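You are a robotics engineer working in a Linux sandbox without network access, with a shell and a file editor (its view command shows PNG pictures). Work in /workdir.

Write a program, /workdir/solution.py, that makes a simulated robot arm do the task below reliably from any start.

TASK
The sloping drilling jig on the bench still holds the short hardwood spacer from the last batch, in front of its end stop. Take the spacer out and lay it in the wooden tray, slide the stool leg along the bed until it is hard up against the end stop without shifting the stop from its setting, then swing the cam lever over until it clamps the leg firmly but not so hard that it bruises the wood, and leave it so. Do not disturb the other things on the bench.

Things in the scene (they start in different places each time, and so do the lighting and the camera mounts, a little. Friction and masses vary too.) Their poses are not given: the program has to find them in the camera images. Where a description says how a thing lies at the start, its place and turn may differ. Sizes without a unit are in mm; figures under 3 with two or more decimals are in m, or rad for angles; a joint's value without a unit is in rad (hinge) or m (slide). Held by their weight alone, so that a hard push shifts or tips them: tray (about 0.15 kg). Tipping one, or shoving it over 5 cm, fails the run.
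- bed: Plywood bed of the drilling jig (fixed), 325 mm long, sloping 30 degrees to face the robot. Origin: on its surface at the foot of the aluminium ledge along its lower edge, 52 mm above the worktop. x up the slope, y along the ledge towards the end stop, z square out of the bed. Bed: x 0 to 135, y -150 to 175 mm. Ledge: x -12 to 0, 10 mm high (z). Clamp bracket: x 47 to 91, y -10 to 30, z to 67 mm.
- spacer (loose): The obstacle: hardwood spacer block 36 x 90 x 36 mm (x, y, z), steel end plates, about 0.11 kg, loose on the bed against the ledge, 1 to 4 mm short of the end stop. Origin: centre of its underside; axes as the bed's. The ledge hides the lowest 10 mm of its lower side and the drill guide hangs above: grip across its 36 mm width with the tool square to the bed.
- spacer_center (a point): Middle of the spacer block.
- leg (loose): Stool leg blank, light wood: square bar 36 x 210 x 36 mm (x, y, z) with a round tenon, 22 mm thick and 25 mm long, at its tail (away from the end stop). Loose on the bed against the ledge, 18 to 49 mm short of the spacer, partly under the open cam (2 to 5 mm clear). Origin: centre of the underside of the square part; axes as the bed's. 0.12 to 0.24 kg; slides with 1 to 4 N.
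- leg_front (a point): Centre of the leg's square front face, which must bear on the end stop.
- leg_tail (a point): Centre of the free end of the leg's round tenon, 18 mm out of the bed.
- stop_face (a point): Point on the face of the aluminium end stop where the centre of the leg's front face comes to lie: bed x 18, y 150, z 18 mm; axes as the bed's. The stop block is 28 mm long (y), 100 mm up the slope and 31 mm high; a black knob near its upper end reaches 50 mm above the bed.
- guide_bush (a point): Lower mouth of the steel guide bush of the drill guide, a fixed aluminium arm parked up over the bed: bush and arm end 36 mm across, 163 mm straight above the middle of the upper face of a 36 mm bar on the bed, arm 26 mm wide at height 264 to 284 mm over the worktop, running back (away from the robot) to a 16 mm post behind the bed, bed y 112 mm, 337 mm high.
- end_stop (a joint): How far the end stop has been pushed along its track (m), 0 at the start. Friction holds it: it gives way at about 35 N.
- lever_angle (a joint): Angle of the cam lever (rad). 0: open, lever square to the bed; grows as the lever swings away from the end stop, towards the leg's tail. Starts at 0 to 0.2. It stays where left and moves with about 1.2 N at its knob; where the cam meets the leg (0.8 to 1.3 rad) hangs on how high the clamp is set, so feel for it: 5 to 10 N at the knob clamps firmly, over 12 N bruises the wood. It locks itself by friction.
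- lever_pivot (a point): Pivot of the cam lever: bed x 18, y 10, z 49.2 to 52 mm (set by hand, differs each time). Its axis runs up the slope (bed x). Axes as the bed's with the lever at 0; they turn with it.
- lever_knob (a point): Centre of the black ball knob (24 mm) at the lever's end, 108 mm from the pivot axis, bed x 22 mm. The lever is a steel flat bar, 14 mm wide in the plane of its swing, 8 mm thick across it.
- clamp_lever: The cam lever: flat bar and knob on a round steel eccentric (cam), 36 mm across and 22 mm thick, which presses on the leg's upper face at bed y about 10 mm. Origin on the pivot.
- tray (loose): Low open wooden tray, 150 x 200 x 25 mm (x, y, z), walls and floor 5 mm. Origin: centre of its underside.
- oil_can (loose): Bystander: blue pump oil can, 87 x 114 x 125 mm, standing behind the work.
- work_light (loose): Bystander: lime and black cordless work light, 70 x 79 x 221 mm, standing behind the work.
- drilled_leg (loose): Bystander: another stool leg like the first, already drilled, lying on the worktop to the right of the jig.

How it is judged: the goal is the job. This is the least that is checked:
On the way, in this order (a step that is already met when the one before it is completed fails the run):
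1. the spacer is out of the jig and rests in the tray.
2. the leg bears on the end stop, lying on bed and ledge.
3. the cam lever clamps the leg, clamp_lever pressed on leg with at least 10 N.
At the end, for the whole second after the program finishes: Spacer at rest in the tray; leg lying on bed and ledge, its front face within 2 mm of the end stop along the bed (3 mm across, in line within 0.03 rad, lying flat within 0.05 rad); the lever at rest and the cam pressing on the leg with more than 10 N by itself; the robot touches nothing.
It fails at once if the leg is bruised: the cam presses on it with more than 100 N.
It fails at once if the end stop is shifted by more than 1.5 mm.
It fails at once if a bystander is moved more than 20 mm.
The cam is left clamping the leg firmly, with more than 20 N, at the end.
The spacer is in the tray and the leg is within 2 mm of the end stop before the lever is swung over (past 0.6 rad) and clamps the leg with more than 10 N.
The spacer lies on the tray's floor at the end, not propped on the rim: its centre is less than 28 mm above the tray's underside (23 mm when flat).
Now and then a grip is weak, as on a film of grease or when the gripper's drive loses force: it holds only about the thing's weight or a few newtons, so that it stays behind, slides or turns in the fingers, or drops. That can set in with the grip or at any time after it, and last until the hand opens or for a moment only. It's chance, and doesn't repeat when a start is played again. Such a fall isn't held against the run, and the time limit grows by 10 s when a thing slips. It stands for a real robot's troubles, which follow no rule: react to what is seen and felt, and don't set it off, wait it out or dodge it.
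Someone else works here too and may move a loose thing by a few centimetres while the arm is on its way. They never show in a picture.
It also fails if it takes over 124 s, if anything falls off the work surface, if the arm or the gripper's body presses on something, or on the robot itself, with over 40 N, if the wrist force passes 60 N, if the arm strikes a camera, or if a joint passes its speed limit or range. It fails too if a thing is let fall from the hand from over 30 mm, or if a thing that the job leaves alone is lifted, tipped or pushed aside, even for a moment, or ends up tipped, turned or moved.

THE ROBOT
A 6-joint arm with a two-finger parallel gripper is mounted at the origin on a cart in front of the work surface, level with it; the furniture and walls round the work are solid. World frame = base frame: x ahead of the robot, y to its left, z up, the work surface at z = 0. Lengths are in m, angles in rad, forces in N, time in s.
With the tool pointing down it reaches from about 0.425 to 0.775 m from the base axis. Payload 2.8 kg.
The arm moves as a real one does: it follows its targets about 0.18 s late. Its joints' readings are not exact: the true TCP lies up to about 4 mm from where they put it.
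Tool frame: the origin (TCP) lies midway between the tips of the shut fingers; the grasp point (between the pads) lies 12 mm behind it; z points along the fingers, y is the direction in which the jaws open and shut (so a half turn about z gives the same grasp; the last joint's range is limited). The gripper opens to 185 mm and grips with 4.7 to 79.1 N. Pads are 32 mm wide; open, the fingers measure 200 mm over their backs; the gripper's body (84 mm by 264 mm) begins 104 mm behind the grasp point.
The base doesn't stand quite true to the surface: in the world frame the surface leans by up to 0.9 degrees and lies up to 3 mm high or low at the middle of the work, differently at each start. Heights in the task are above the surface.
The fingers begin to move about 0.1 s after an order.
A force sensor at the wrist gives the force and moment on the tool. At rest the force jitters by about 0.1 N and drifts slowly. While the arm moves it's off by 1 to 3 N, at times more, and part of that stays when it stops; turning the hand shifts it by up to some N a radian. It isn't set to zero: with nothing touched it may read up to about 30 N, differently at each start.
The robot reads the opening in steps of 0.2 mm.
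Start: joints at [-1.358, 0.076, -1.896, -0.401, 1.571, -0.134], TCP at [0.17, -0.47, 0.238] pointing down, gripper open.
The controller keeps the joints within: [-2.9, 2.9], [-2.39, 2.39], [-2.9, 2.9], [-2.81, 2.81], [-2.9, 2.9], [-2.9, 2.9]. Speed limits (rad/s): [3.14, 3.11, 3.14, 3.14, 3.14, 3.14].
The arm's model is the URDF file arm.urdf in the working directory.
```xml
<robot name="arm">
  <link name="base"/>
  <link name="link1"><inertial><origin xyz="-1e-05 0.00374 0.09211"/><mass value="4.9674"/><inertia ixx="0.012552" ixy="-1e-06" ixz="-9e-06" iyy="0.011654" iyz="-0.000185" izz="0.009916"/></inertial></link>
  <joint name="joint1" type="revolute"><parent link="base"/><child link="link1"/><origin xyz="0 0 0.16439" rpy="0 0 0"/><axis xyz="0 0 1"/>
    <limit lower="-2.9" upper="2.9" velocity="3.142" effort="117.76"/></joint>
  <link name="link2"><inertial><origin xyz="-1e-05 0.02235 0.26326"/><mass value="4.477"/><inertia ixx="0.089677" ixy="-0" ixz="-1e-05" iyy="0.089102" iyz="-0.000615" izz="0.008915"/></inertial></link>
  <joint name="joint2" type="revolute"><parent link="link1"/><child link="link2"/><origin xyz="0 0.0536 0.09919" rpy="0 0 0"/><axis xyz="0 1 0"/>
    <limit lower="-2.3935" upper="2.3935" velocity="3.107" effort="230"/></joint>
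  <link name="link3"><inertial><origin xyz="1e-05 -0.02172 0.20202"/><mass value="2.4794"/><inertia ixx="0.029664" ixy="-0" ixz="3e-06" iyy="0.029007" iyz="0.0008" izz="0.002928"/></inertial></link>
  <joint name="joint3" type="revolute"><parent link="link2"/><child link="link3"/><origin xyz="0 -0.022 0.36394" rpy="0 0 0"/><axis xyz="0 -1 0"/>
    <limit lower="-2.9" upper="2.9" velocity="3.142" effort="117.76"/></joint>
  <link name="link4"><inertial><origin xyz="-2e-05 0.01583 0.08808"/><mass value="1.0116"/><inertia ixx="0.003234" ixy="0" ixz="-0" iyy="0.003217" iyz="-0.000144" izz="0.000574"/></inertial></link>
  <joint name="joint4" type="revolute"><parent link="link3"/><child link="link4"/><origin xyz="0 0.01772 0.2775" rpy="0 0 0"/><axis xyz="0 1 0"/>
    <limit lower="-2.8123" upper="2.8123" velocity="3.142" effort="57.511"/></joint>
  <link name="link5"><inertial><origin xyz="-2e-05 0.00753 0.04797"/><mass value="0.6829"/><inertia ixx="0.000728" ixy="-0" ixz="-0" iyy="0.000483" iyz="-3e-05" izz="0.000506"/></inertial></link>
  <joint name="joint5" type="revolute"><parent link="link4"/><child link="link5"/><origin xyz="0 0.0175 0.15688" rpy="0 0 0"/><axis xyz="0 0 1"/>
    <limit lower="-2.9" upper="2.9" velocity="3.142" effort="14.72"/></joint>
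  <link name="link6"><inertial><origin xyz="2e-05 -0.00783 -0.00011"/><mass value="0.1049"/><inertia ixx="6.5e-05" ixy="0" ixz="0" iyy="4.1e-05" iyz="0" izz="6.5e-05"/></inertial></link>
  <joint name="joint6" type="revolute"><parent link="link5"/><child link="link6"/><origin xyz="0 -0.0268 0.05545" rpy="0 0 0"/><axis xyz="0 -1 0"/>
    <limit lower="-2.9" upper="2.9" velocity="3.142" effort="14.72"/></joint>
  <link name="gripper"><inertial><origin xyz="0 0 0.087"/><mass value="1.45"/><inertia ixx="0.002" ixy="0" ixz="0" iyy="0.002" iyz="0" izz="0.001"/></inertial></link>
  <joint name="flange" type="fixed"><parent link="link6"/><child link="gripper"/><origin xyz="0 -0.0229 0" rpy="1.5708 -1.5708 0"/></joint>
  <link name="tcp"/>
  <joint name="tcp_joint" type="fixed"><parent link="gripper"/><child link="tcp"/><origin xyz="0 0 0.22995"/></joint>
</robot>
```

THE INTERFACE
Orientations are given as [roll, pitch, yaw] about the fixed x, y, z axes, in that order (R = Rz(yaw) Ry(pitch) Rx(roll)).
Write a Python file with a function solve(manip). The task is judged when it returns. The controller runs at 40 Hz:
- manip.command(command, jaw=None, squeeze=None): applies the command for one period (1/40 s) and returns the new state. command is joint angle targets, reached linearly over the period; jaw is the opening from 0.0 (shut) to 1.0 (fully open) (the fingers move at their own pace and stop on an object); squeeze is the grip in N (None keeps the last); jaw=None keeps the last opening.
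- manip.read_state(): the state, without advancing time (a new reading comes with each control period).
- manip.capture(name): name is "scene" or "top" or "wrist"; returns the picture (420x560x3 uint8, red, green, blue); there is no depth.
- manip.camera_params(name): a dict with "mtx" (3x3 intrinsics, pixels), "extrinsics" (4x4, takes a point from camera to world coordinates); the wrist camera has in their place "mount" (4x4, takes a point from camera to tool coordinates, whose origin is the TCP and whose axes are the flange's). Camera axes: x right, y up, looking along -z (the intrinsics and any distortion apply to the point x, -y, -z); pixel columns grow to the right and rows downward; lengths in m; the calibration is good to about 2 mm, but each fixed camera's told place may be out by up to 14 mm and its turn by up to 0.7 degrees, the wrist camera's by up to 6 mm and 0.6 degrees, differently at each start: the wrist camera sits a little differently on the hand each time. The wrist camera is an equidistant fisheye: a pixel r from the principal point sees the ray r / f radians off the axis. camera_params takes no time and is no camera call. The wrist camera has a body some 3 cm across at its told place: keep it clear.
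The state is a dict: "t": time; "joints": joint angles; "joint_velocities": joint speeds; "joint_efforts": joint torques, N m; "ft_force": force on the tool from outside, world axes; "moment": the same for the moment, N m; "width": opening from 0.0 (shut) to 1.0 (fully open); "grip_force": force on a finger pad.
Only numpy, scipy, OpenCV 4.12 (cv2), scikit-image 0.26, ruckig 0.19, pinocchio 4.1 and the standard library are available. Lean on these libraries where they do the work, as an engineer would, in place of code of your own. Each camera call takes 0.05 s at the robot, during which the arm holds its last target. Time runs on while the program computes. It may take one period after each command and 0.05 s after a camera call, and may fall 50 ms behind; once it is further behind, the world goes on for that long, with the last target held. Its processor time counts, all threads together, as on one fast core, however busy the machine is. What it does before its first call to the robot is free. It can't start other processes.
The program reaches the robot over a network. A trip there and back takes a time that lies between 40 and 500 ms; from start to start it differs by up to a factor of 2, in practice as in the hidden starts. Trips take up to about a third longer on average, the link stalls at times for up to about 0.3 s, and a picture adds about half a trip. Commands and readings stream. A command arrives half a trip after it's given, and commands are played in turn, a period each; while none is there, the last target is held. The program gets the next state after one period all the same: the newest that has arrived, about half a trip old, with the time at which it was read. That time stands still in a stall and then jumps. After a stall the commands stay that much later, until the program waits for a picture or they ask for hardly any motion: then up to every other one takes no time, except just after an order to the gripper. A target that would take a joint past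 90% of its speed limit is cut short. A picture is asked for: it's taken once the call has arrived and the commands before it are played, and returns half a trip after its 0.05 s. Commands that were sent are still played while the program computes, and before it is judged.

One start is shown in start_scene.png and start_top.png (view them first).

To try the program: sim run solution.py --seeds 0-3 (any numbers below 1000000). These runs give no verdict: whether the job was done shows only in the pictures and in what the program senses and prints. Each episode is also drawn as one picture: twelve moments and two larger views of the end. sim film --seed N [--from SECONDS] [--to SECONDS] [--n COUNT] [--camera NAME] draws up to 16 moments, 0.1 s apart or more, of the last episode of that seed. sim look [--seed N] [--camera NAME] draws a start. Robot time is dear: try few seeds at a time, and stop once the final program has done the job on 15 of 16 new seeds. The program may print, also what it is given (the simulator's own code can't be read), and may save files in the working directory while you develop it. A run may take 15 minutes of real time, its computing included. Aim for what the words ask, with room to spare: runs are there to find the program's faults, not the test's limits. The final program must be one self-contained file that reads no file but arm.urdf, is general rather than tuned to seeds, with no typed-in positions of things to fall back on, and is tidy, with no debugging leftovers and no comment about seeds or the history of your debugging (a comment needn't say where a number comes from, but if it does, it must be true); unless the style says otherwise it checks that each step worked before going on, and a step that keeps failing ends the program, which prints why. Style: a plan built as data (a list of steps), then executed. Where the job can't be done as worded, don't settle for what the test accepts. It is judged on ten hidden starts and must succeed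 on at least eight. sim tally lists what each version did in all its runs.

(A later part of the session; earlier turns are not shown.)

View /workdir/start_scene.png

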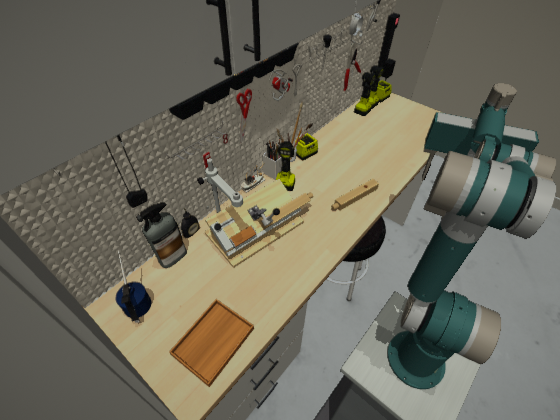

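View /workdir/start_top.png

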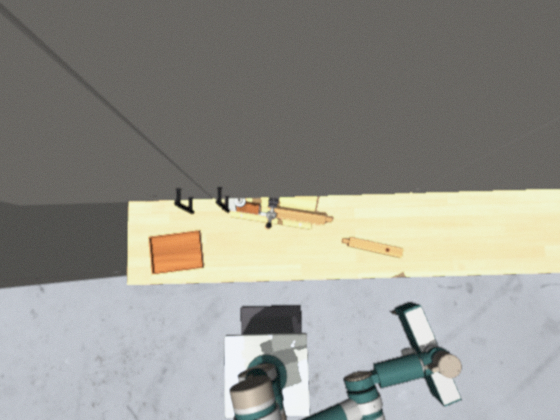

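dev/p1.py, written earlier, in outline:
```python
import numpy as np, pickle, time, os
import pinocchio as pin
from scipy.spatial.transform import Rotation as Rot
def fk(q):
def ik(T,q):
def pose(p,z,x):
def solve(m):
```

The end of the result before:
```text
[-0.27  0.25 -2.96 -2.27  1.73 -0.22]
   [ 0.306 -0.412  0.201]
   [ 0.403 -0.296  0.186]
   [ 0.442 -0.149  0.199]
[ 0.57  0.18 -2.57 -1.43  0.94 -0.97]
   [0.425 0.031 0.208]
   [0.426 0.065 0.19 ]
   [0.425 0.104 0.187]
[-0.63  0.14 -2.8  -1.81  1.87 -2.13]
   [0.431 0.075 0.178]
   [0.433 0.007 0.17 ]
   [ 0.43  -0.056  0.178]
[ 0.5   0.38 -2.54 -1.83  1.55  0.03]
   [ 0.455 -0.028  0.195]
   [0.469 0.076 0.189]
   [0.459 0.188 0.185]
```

```bash
cd /workdir; python - <<'E'
import re
s=open('dev/p1.py').read()
a=s.index('V=[');b=s.index('def solve')
s=s[:a]+'''V=[(pose([.50,-.16,.24],[.3,0.1,-.95],[0,1,0]),0),
   (pose([.44,0,.26],[.33,0,-.95],[1,0,0]),1),
   (pose([.45,.17,.19],[.35,-.4,-.8],[0,1,0]),.35),
   (pose([.45,.3,.18],[0,0,-1],[1,0.,0]),.2),
   ]
'''+s[b:]
open('dev/p1.py','w').write(s)
E
python dev/p1.py
```

```text
[-0.57  0.06 -2.15 -0.84  1.82 -2.13]
   [ 0.277 -0.426  0.236]
   [ 0.371 -0.357  0.235]
   [ 0.447 -0.267  0.236]
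[-0.19 -0.23 -2.43 -0.95  1.63 -0.18]
   [ 0.491 -0.115  0.247]
   [ 0.477 -0.073  0.252]
   [ 0.46  -0.035  0.257]
[ 0.54  0.19 -2.31 -1.05  0.99 -0.97]
   [0.446 0.035 0.236]
   [0.451 0.075 0.216]
   [0.453 0.119 0.201]
[ 0.46  0.26 -1.9  -0.59  1.57  0.46]
   [0.453 0.202 0.177]
   [0.453 0.235 0.171]
   [0.452 0.267 0.172]
```

```bash
cd /workdir; ls dev; sim run dev/p1.py --seeds 0; python - <<'E'
import pickle,cv2,numpy as np
d=pickle.load(open('dev/s0.pkl','rb'))
W=[im[:,:,::-1] for n,im,s in d['shots'] if n=='wrist'][1:]
S=[im[:,:,::-1] for n,im,s in d['shots'] if n=='scene'][1:]
for nm,L in (('a',W),('b',S)):
    cv2.imwrite(f'dev/{nm}.png',cv2.resize(np.vstack([np.hstack(L[:2]),np.hstack(L[2:])]),None,fx=1.7,fy=1.7,interpolation=cv2.INTER_CUBIC))
E
```

View /workdir/dev/a.png

View /workdir/dev/b.png

```text
a.png
b.png
g0.py
m_scene.png
m_top.png
m_wrist.png
p0.pkl
p0.py
p1.py
seed 0: ran (18.39 s)
  peaks (forces smoothed over 0.04 s; joint_speed as a share of its limit): {'wrist_N': 1.03, 'joint_speed': 0.37}
  printed:
    0
seed 0 drawn, picture: /workdir/pics/film_2_0.png
1 run
```

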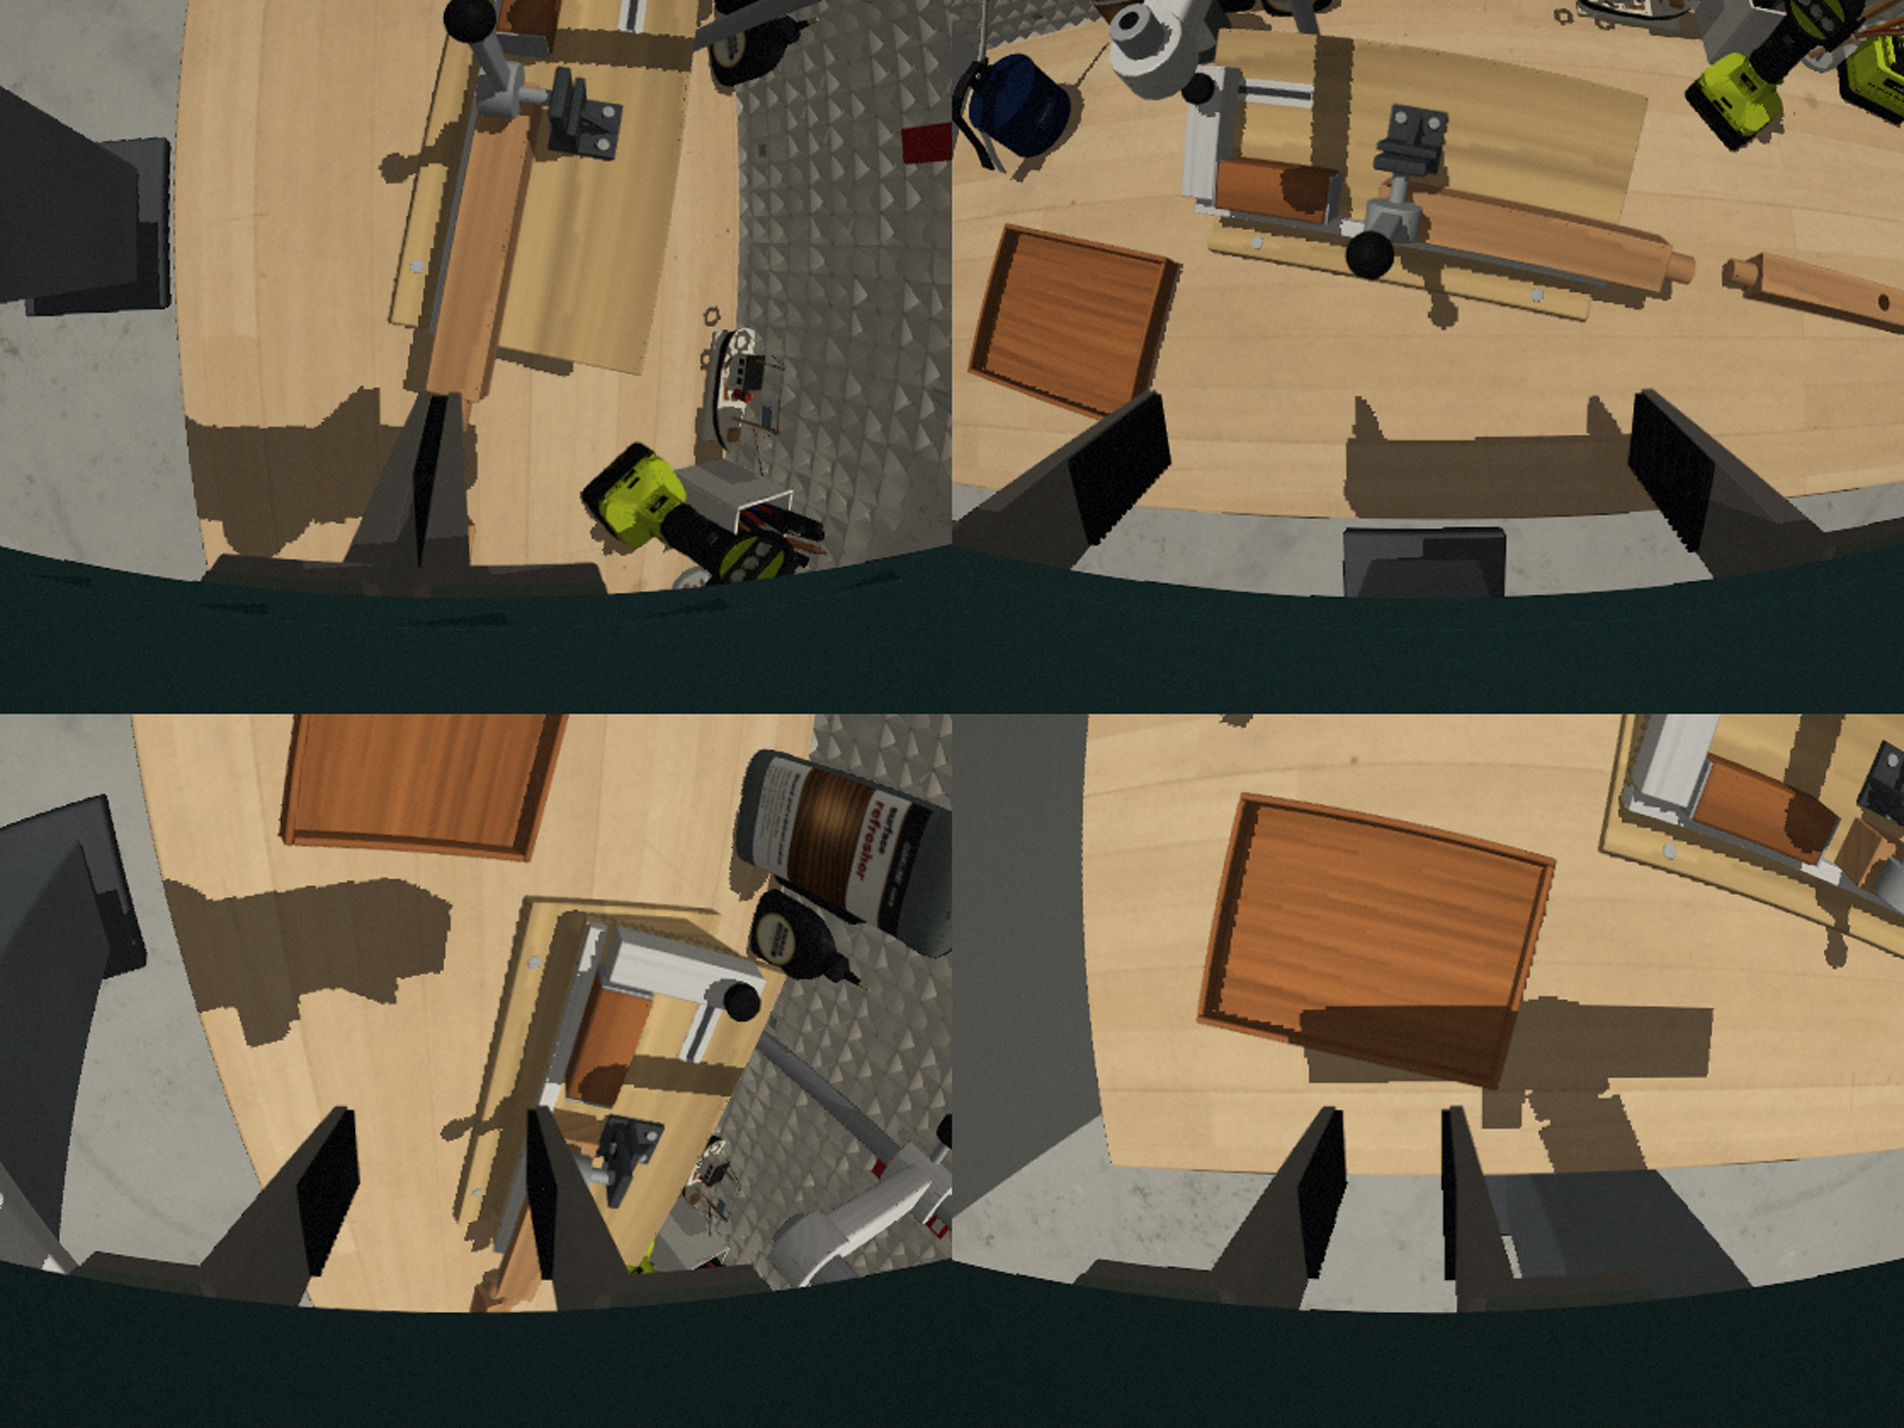

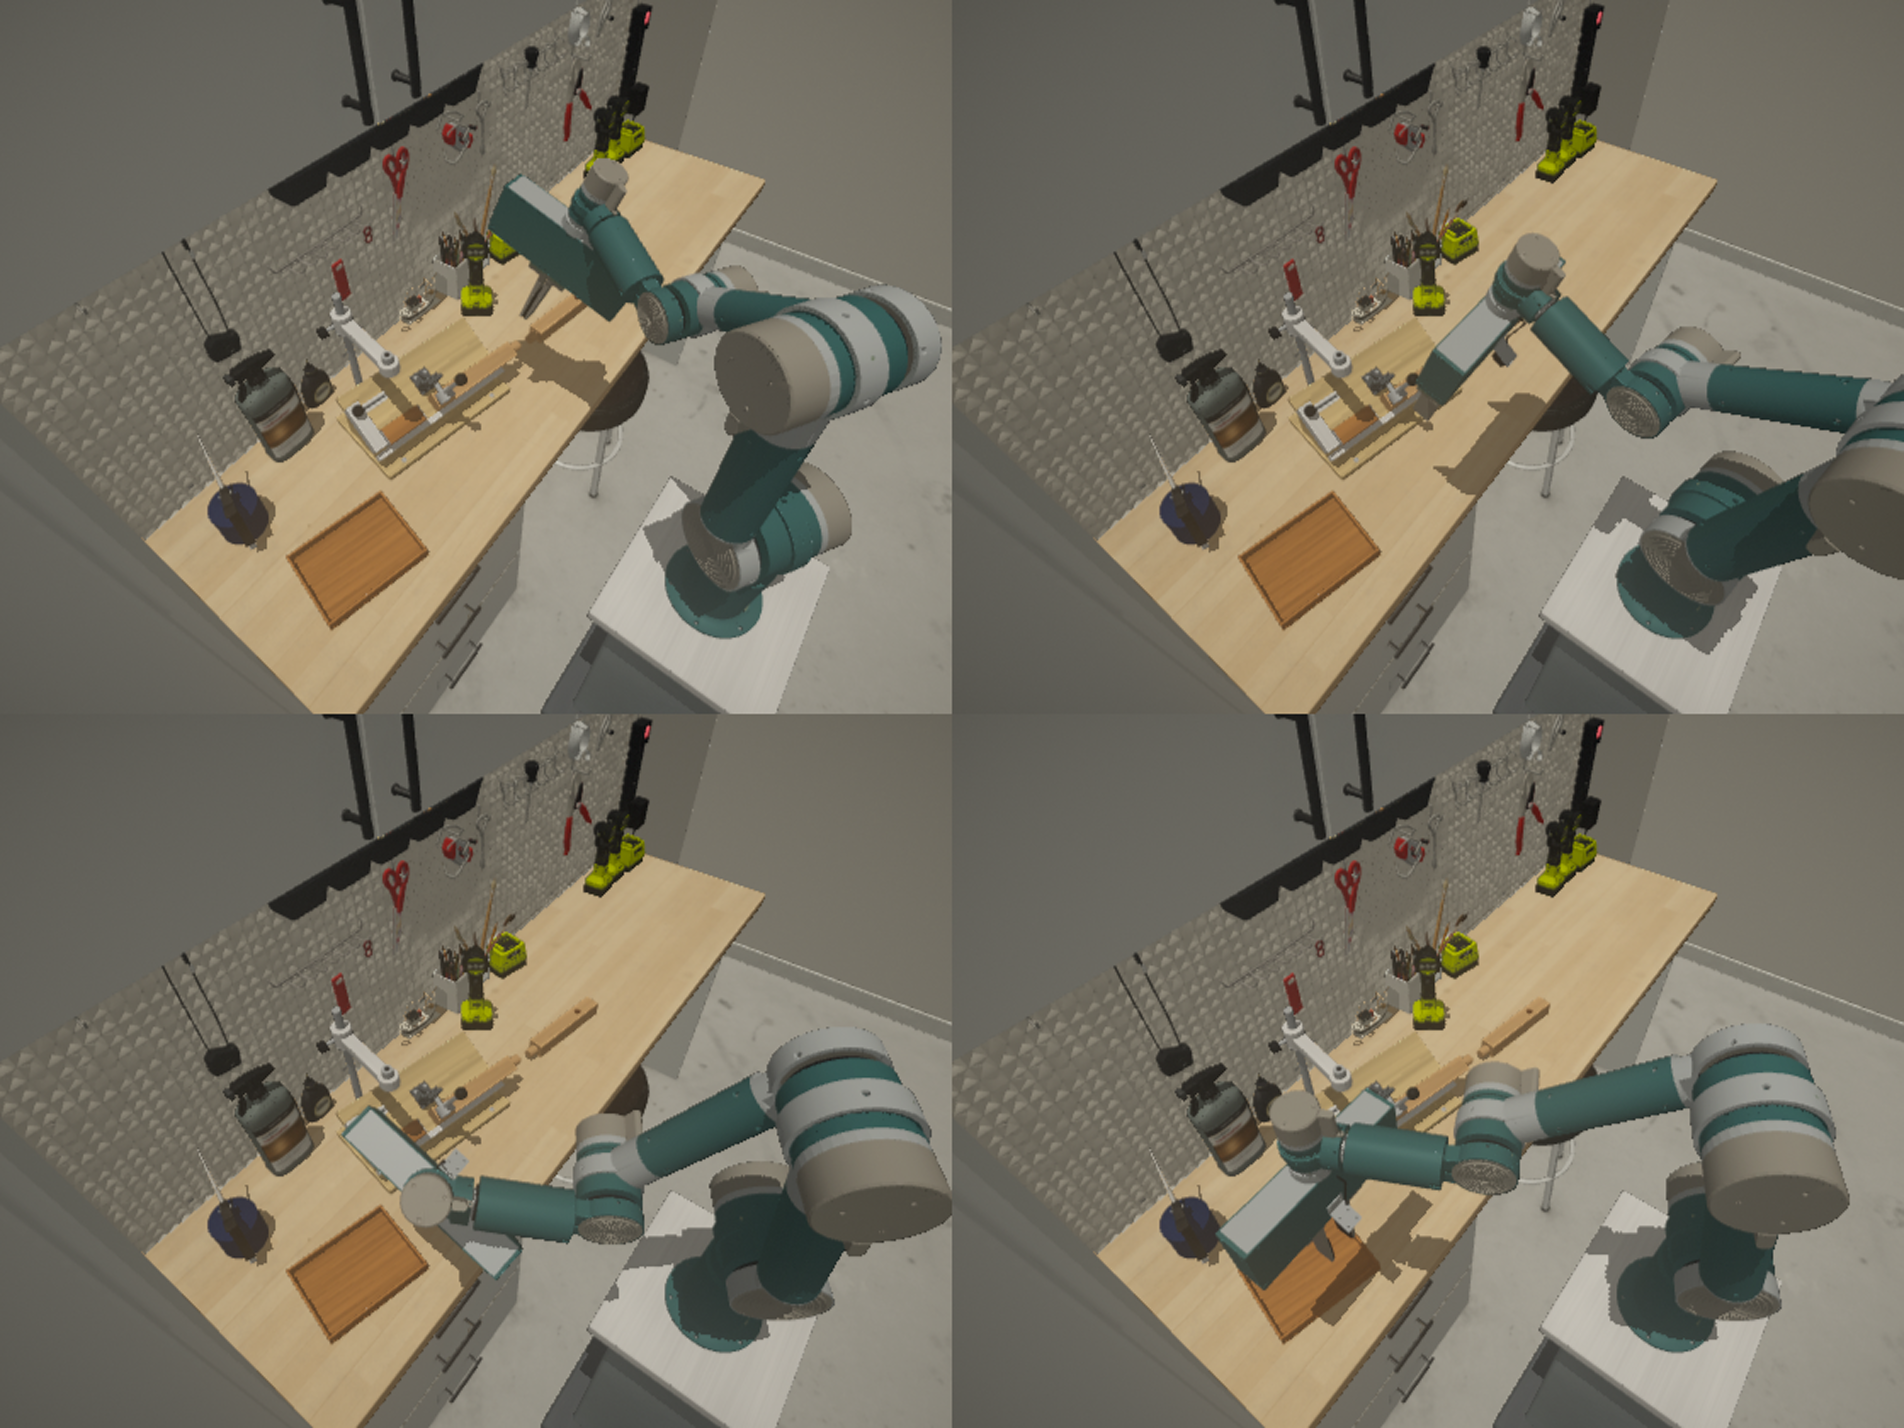

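```bash
cd /workdir; cat > dev/c.py <<'E'
import sys;sys.path.insert(0,'dev')
import numpy as np,pickle,cv2
from p1 import fk,ik,pose
np.set_printoptions(precision=4,suppress=True)
class Cam:
    def __init__(s,d,i):
        n,s.im,s.st=d['shots'][i];p=d['par'][n];s.K=p['mtx'];s.fish=n=='wrist';s.tool=fk(s.st['joints'])
        s.T=s.tool@p['mount'] if s.fish else p['extrinsics']
    def proj(s,P):
        c=(np.atleast_2d(P)-s.T[:3,3])@s.T[:3,:3]*[1,-1,-1]
        if s.fish:
            r=np.hypot(c[:,0],c[:,1]);u=c[:,:2]*(np.arctan2(r,c[:,2])/r)[:,None]
        else:u=c[:,:2]/c[:,2:]
        return u*s.K[0,0]+s.K[:2,2]
    def ray(s,u,v):
        a=(np.array([u,v])-s.K[:2,2])/s.K[0,0];r=np.linalg.norm(a)
        d=np.r_[a/r*np.sin(r),np.cos(r)] if s.fish else np.r_[a,1]
        d=s.T[:3,:3]@(d*[1,-1,-1]);return s.T[:3,3],d/np.linalg.norm(d)
    def on(s,u,v,T,ax,val):
        o,d=s.ray(u,v);o=T[:3,:3].T@(o-T[:3,3]);d=T[:3,:3].T@d
        return (o+d*(val/1e3-o[ax])/d[ax])*1e3
def box(lo,hi):
    E=[]
    for a in range(3):
        b,c=(a+1)%3,(a+2)%3
        for x in (lo[b],hi[b]):
            for y in (lo[c],hi[c]):
                p=np.zeros((2,3));p[:,a]=lo[a],hi[a];p[:,b]=x;p[:,c]=y;E.append(p)
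    return E
def draw(c,T,E,roi,z):
    x0,y0,x1,y1=roi
    im=cv2.resize(c.im[y0:y1,x0:x1,::-1],None,fx=z,fy=z,interpolation=cv2.INTER_CUBIC)
    im=(255*(im/255.)**.7).astype(np.uint8)
    for e in E:
        P=np.linspace(e[0],e[1],20)/1e3@T[:3,:3].T+T[:3,3]
        cv2.polylines(im,[(((c.proj(P)-[x0,y0]+.5)*z-.5)*16).astype(np.int32)],False,(0,0,255),1,cv2.LINE_AA,4)
    return im
E
cat > dev/g1.py <<'E'
from c import *
d=pickle.load(open('dev/s0.pkl','rb'))
E=box([-27,-132,-215],[27,132,-135])+box([-16,-7,-40],[16,7,0])
a=Cam(d,4);b=Cam(d,10)
cv2.imwrite('dev/a.png',np.hstack([draw(a,a.tool,E,(270,80,400,210),7),draw(b,b.tool,E,(140,230,270,360),7)]))
ims=[]
for i in (3,5,7,9):
    c=Cam(d,i);w=c.st['width']*92.5;print(w)
    E=box([-16,w,-50],[16,w+7.5,0])+box([-16,-w-7.5,-50],[16,-w,0])
    ims.append(draw(c,c.tool,E,(40,210,500,360),3))
cv2.imwrite('dev/b.png',np.vstack(ims))
for c,s in d['log'][::6]:print(round(s['t'],2),(fk(c)[:3,3]-fk(s['joints'])[:3,3])*1e3,s['ft_force'].round(2),s['moment'].round(3),round(s['width'],4),s['grip_force'])
E
python dev/g1.py
```

View /workdir/dev/a.png

View /workdir/dev/b.png

```text
0.23302903889912233
92.51252844295156
32.391036406978
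18.486970419330373
1.1 [-0.0841  0.3654 -0.4503] [  7.51  14.86 -25.03] [ 0.492 -0.013  0.138] 1.0001 0.0
1.28 [ 0.5932  0.548  -0.4573] [  7.61  14.81 -25.01] [ 0.5   -0.017  0.125] 1.0001 0.0
1.44 [ 3.9559  1.4972 -0.5625] [  7.44  14.84 -25.13] [ 0.493 -0.012  0.141] 1.0001 0.0
1.56 [11.5945  3.7752 -0.8328] [  7.48  14.77 -25.1 ] [ 0.493 -0.016  0.141] 0.9296 0.0
1.73 [23.8327  7.6764 -1.2452] [  7.43  15.05 -25.06] [0.482 0.005 0.134] 0.7558 0.0
1.89 [36.348  13.7545 -2.8527] [  7.79  14.59 -24.52] [0.449 0.024 0.143] 0.5945 0.0
2.0 [52.8463 21.1408 -3.1622] [  7.15  14.57 -24.68] [0.48  0.035 0.136] 0.4837 0.0
2.17 [64.4217 28.7185 -2.7762] [  6.06  14.76 -24.85] [0.465 0.057 0.135] 0.3057 0.0
2.34 [77.8232 39.701  -2.7894] [  6.99  15.26 -24.93] [0.42  0.109 0.12 ] 0.136 0.0
2.45 [95.4842 55.4963 -2.7897] [  6.52  15.32 -25.27] [0.419 0.108 0.116] 0.0302 0.0
2.64 [93.8051 65.0156 -2.1092] [  6.7   14.43 -25.24] [0.384 0.127 0.104] 0.0025 0.0
2.79 [93.7033 76.351  -1.4088] [  7.28  14.8  -26.16] [0.351 0.135 0.087] 0.0025 0.0
2.9 [97.9851 91.7612 -0.6892] [  7.23  13.51 -24.48] [0.328 0.145 0.067] 0.0025 0.0
3.06 [87.6394 96.8576  0.1282] [  6.87  14.35 -23.56] [0.299 0.153 0.056] 0.0025 0.0
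3.23 [72.8736 95.3466  0.7717] [  6.6   12.62 -24.83] [0.269 0.154 0.027] 0.0025 0.0
3.38 [60.1491 91.8645  1.2037] [  6.01  13.11 -25.71] [0.255 0.157 0.008] 0.0025 0.0
3.48 [53.4283 92.1173  1.5696] [  6.92  15.08 -25.68] [ 0.25   0.155 -0.002] 0.0025 0.0
3.65 [38.1175 76.1845  1.4117] [  6.11  13.63 -25.84] [ 0.252  0.172 -0.01 ] 0.0025 0.0
3.77 [29.215 65.061  1.204] [  7.21  13.21 -24.54] [ 0.247  0.177 -0.009] 0.0025 0.0
3.99 [14.7296 38.1497  0.3389] [  6.85  14.63 -24.59] [ 0.234  0.194 -0.004] 0.0025 0.0
4.1 [ 9.9819 27.8284 -0.0154] [  7.39  13.18 -25.08] [ 0.238  0.193 -0.012] 0.0025 0.0
4.29 [ 3.5199 11.7682 -0.6464] [  6.87  13.72 -25.06] [ 0.233  0.212 -0.013] 0.0025 0.0
4.42 [ 1.2703  5.0676 -0.5724] [  6.63  13.6  -25.25] [ 0.222  0.214 -0.015] 0.0025 0.0
4.6 [ 0.2344  1.1785 -0.2123] [  7.23  13.62 -25.14] [ 0.208  0.219 -0.008] 0.0025 0.0
4.72 [ 0.063   0.4795 -0.1265] [  6.94  13.34 -25.07] [ 0.195  0.223 -0.017] 0.0025 0.0
4.88 [ 0.0196  0.2317 -0.0794] [  6.98  13.22 -25.16] [ 0.184  0.23  -0.025] 0.0025 0.0
5.87 [-0.0201  0.107   0.0128] [  6.98  13.31 -25.01] [ 0.19   0.227 -0.025] 0.0025 0.0
6.03 [-0.1782  1.1265  0.1768] [  7.02  13.31 -25.06] [ 0.193  0.226 -0.016] 0.0025 0.0
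6.17 [-0.6169  3.8527  0.5878] [  6.84  13.29 -25.02] [ 0.185  0.217 -0.017] 0.0302 0.0
6.33 [-1.4553  8.4263  1.3401] [  6.87  12.91 -24.85] [ 0.176  0.206 -0.029] 0.1797 0.0
6.47 [-2.7396 13.8916  2.0901] [  6.78  13.29 -24.92] [ 0.17   0.22  -0.031] 0.3317 0.0
6.58 [-4.5457 21.4177  3.1543] [  6.71  12.95 -25.18] [ 0.17   0.215 -0.023] 0.4333 0.0
6.78 [-5.9797 26.6303  3.8832] [  6.89  12.85 -25.29] [ 0.161  0.234 -0.028] 0.6374 0.0
6.92 [-8.1401 32.7184  4.6396] [  6.24  13.22 -24.55] [ 0.149  0.209 -0.019] 0.7818 0.0
7.05 [-10.6506  38.4192   5.2887] [  7.09  12.69 -24.61] [ 0.153  0.22  -0.01 ] 0.917 0.0
7.17 [-13.4756  43.6061   5.8199] [  6.5   13.79 -24.69] [ 0.153  0.243 -0.016] 0.9926 0.0
7.38 [-14.1782  39.831    5.0442] [  6.74  13.72 -24.8 ] [ 0.152  0.27  -0.012] 1.0001 0.0
7.52 [-16.261   41.0961   4.9395] [  6.92  13.63 -25.19] [ 0.159  0.289 -0.   ] 1.0001 0.0
7.67 [-17.0326  38.759    4.411 ] [  5.9   13.7  -25.38] [0.155 0.332 0.015] 1.0001 0.0
7.83 [-17.1326  35.4519   3.7801] [  7.06  14.64 -25.58] [0.163 0.377 0.031] 1.0001 0.0
7.97 [-16.3255  31.0358   3.0927] [  6.08  13.92 -25.3 ] [0.175 0.415 0.043] 1.0001 0.0
8.11 [-15.3305  27.2384   2.5388] [  6.53  14.02 -24.48] [0.18  0.444 0.057] 1.0001 0.0
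8.28 [-12.3517  20.4609   1.73  ] [  7.    14.34 -25.22] [0.187 0.498 0.085] 1.0001 0.0
8.43 [-9.6092 15.0259  1.1576] [  6.51  14.24 -24.72] [0.223 0.536 0.109] 1.0001 0.0
8.53 [-8.0661 12.1921  0.8676] [  6.7   14.83 -25.48] [0.201 0.538 0.11 ] 1.0001 0.0
8.72 [-4.4839  6.2495  0.3398] [  6.84  14.28 -24.42] [0.217 0.582 0.12 ] 1.0001 0.0
8.86 [-2.2896  2.7708  0.0421] [  6.43  14.49 -25.75] [0.227 0.582 0.132] 1.0001 0.0
9.02 [-0.809   0.7857 -0.0773] [  6.69  14.41 -24.88] [0.225 0.606 0.137] 1.0001 0.0
9.18 [-0.1918  0.0963 -0.0262] [  6.74  14.39 -25.04] [0.229 0.603 0.144] 1.0001 0.0
9.3 [-0.0748  0.0244  0.0073] [  6.83  14.35 -25.06] [0.227 0.595 0.138] 1.0001 0.0
9.45 [-0.0337  0.0145  0.0092] [  6.87  14.44 -25.1 ] [0.221 0.6   0.145] 1.0001 0.0
10.34 [ 0.2349  1.1615 -0.9041] [  6.87  14.36 -25.07] [0.232 0.599 0.133] 1.0001 0.0
10.55 [ 1.5879  7.9132 -6.0154] [  6.93  14.45 -25.04] [0.22  0.602 0.142] 1.0001 0.0
10.69 [  4.2954  22.6908 -16.3238] [  6.97  14.19 -24.81] [0.212 0.589 0.13 ] 0.9657 0.0
10.84 [  7.8445  43.7809 -29.6689] [  6.44  13.41 -24.84] [0.199 0.576 0.118] 0.8229 0.0
11.01 [ 11.0701  64.3089 -34.4527] [  6.48  13.24 -24.92] [0.24  0.542 0.084] 0.6542 0.0
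11.16 [  9.9411  80.8861 -35.5051] [  5.61  14.26 -25.24] [0.349 0.417 0.072] 0.5013 0.0
11.31 [  6.4148  87.3661 -30.0137] [  6.54  12.06 -24.3 ] [0.537 0.294 0.057] 0.367 0.0
11.46 [  2.3003  80.0057 -20.9325] [  7.58  12.9  -26.18] [0.787 0.211 0.074] 0.351 0.0
11.57 [  0.1099  66.2937 -13.7972] [  7.06  13.86 -24.8 ] [0.99  0.21  0.098] 0.3502 0.0
11.76 [ 0.1761 33.2534 -4.2875] [  7.26  13.39 -24.56] [1.254 0.296 0.128] 0.3502 0.0
11.87 [ 1.1107 17.761  -0.8638] [  5.58  13.85 -24.95] [1.357 0.357 0.156] 0.3502 0.0
12.05 [1.915  3.7205 1.2892] [  6.6   14.2  -25.64] [1.386 0.423 0.158] 0.3502 0.0
12.17 [0.9567 1.2263 0.4756] [  6.86  13.49 -25.08] [1.356 0.402 0.144] 0.3502 0.0
12.34 [ 0.1675  0.6597 -0.1184] [  6.91  13.48 -24.75] [1.34  0.408 0.142] 0.3502 0.0
13.3 [ 0.0255  0.1783 -0.0991] [  6.93  13.31 -24.93] [1.343 0.397 0.15 ] 0.3502 0.0
13.47 [ 0.2289  1.8025 -0.91  ] [  6.99  13.51 -24.82] [1.346 0.413 0.15 ] 0.3502 0.0
13.62 [ 0.7093  5.8872 -2.9466] [  6.87  13.43 -24.82] [1.341 0.417 0.139] 0.2948 0.0
13.76 [ 0.7661 12.6117 -6.7729] [  7.    12.93 -24.7 ] [1.301 0.401 0.138] 0.2066 0.0
13.88 [  1.3911  20.2345 -10.1256] [  6.42  13.37 -24.76] [1.304 0.397 0.137] 0.2007 0.0
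14.07 [  2.2765  26.4461 -11.008 ] [  6.87  13.96 -24.14] [1.256 0.393 0.127] 0.1999 0.0
14.19 [  2.2396  35.2079 -11.4878] [  6.53  13.33 -24.92] [1.213 0.339 0.11 ] 0.1999 0.0
14.37 [ 1.265  38.9839 -8.7411] [  6.44  13.34 -24.86] [1.119 0.281 0.081] 0.1999 0.0
14.45 [ 0.4283 47.7229 -6.7083] [  6.64  13.76 -25.43] [1.068 0.244 0.073] 0.1999 0.0
14.65 [-0.752  42.9412 -1.0848] [  6.24  13.15 -24.56] [0.9   0.158 0.049] 0.1999 0.0
14.82 [-1.3761 37.8917  2.8775] [  6.09  14.39 -24.26] [0.752 0.076 0.025] 0.1999 0.0
14.96 [-1.6763 33.0553  5.1538] [  6.2   13.66 -24.27] [0.644 0.008 0.014] 0.1999 0.0
15.08 [-1.5137 27.8166  6.1237] [  6.08  15.01 -24.88] [ 0.545 -0.038 -0.006] 0.1999 0.0
15.21 [-1.2161 20.6904  5.5361] [  6.38  14.06 -24.79] [ 0.466 -0.077 -0.009] 0.1999 0.0
15.4 [-0.5451  9.7081  3.0333] [  6.81  14.16 -24.35] [ 0.365 -0.119 -0.024] 0.1999 0.0
15.56 [-0.0905  3.1192  1.0798] [  6.78  13.81 -24.79] [ 0.317 -0.145 -0.02 ] 0.1999 0.0
15.72 [ 0.2904 -0.1918  0.0731] [  7.    14.59 -24.47] [ 0.296 -0.156 -0.023] 0.1999 0.0
15.87 [ 0.2245 -0.4877 -0.0548] [  6.76  14.63 -24.98] [ 0.273 -0.161 -0.018] 0.1999 0.0
16.01 [ 0.0858 -0.1869 -0.0305] [  6.62  14.58 -24.72] [ 0.265 -0.168 -0.01 ] 0.1999 0.0
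```

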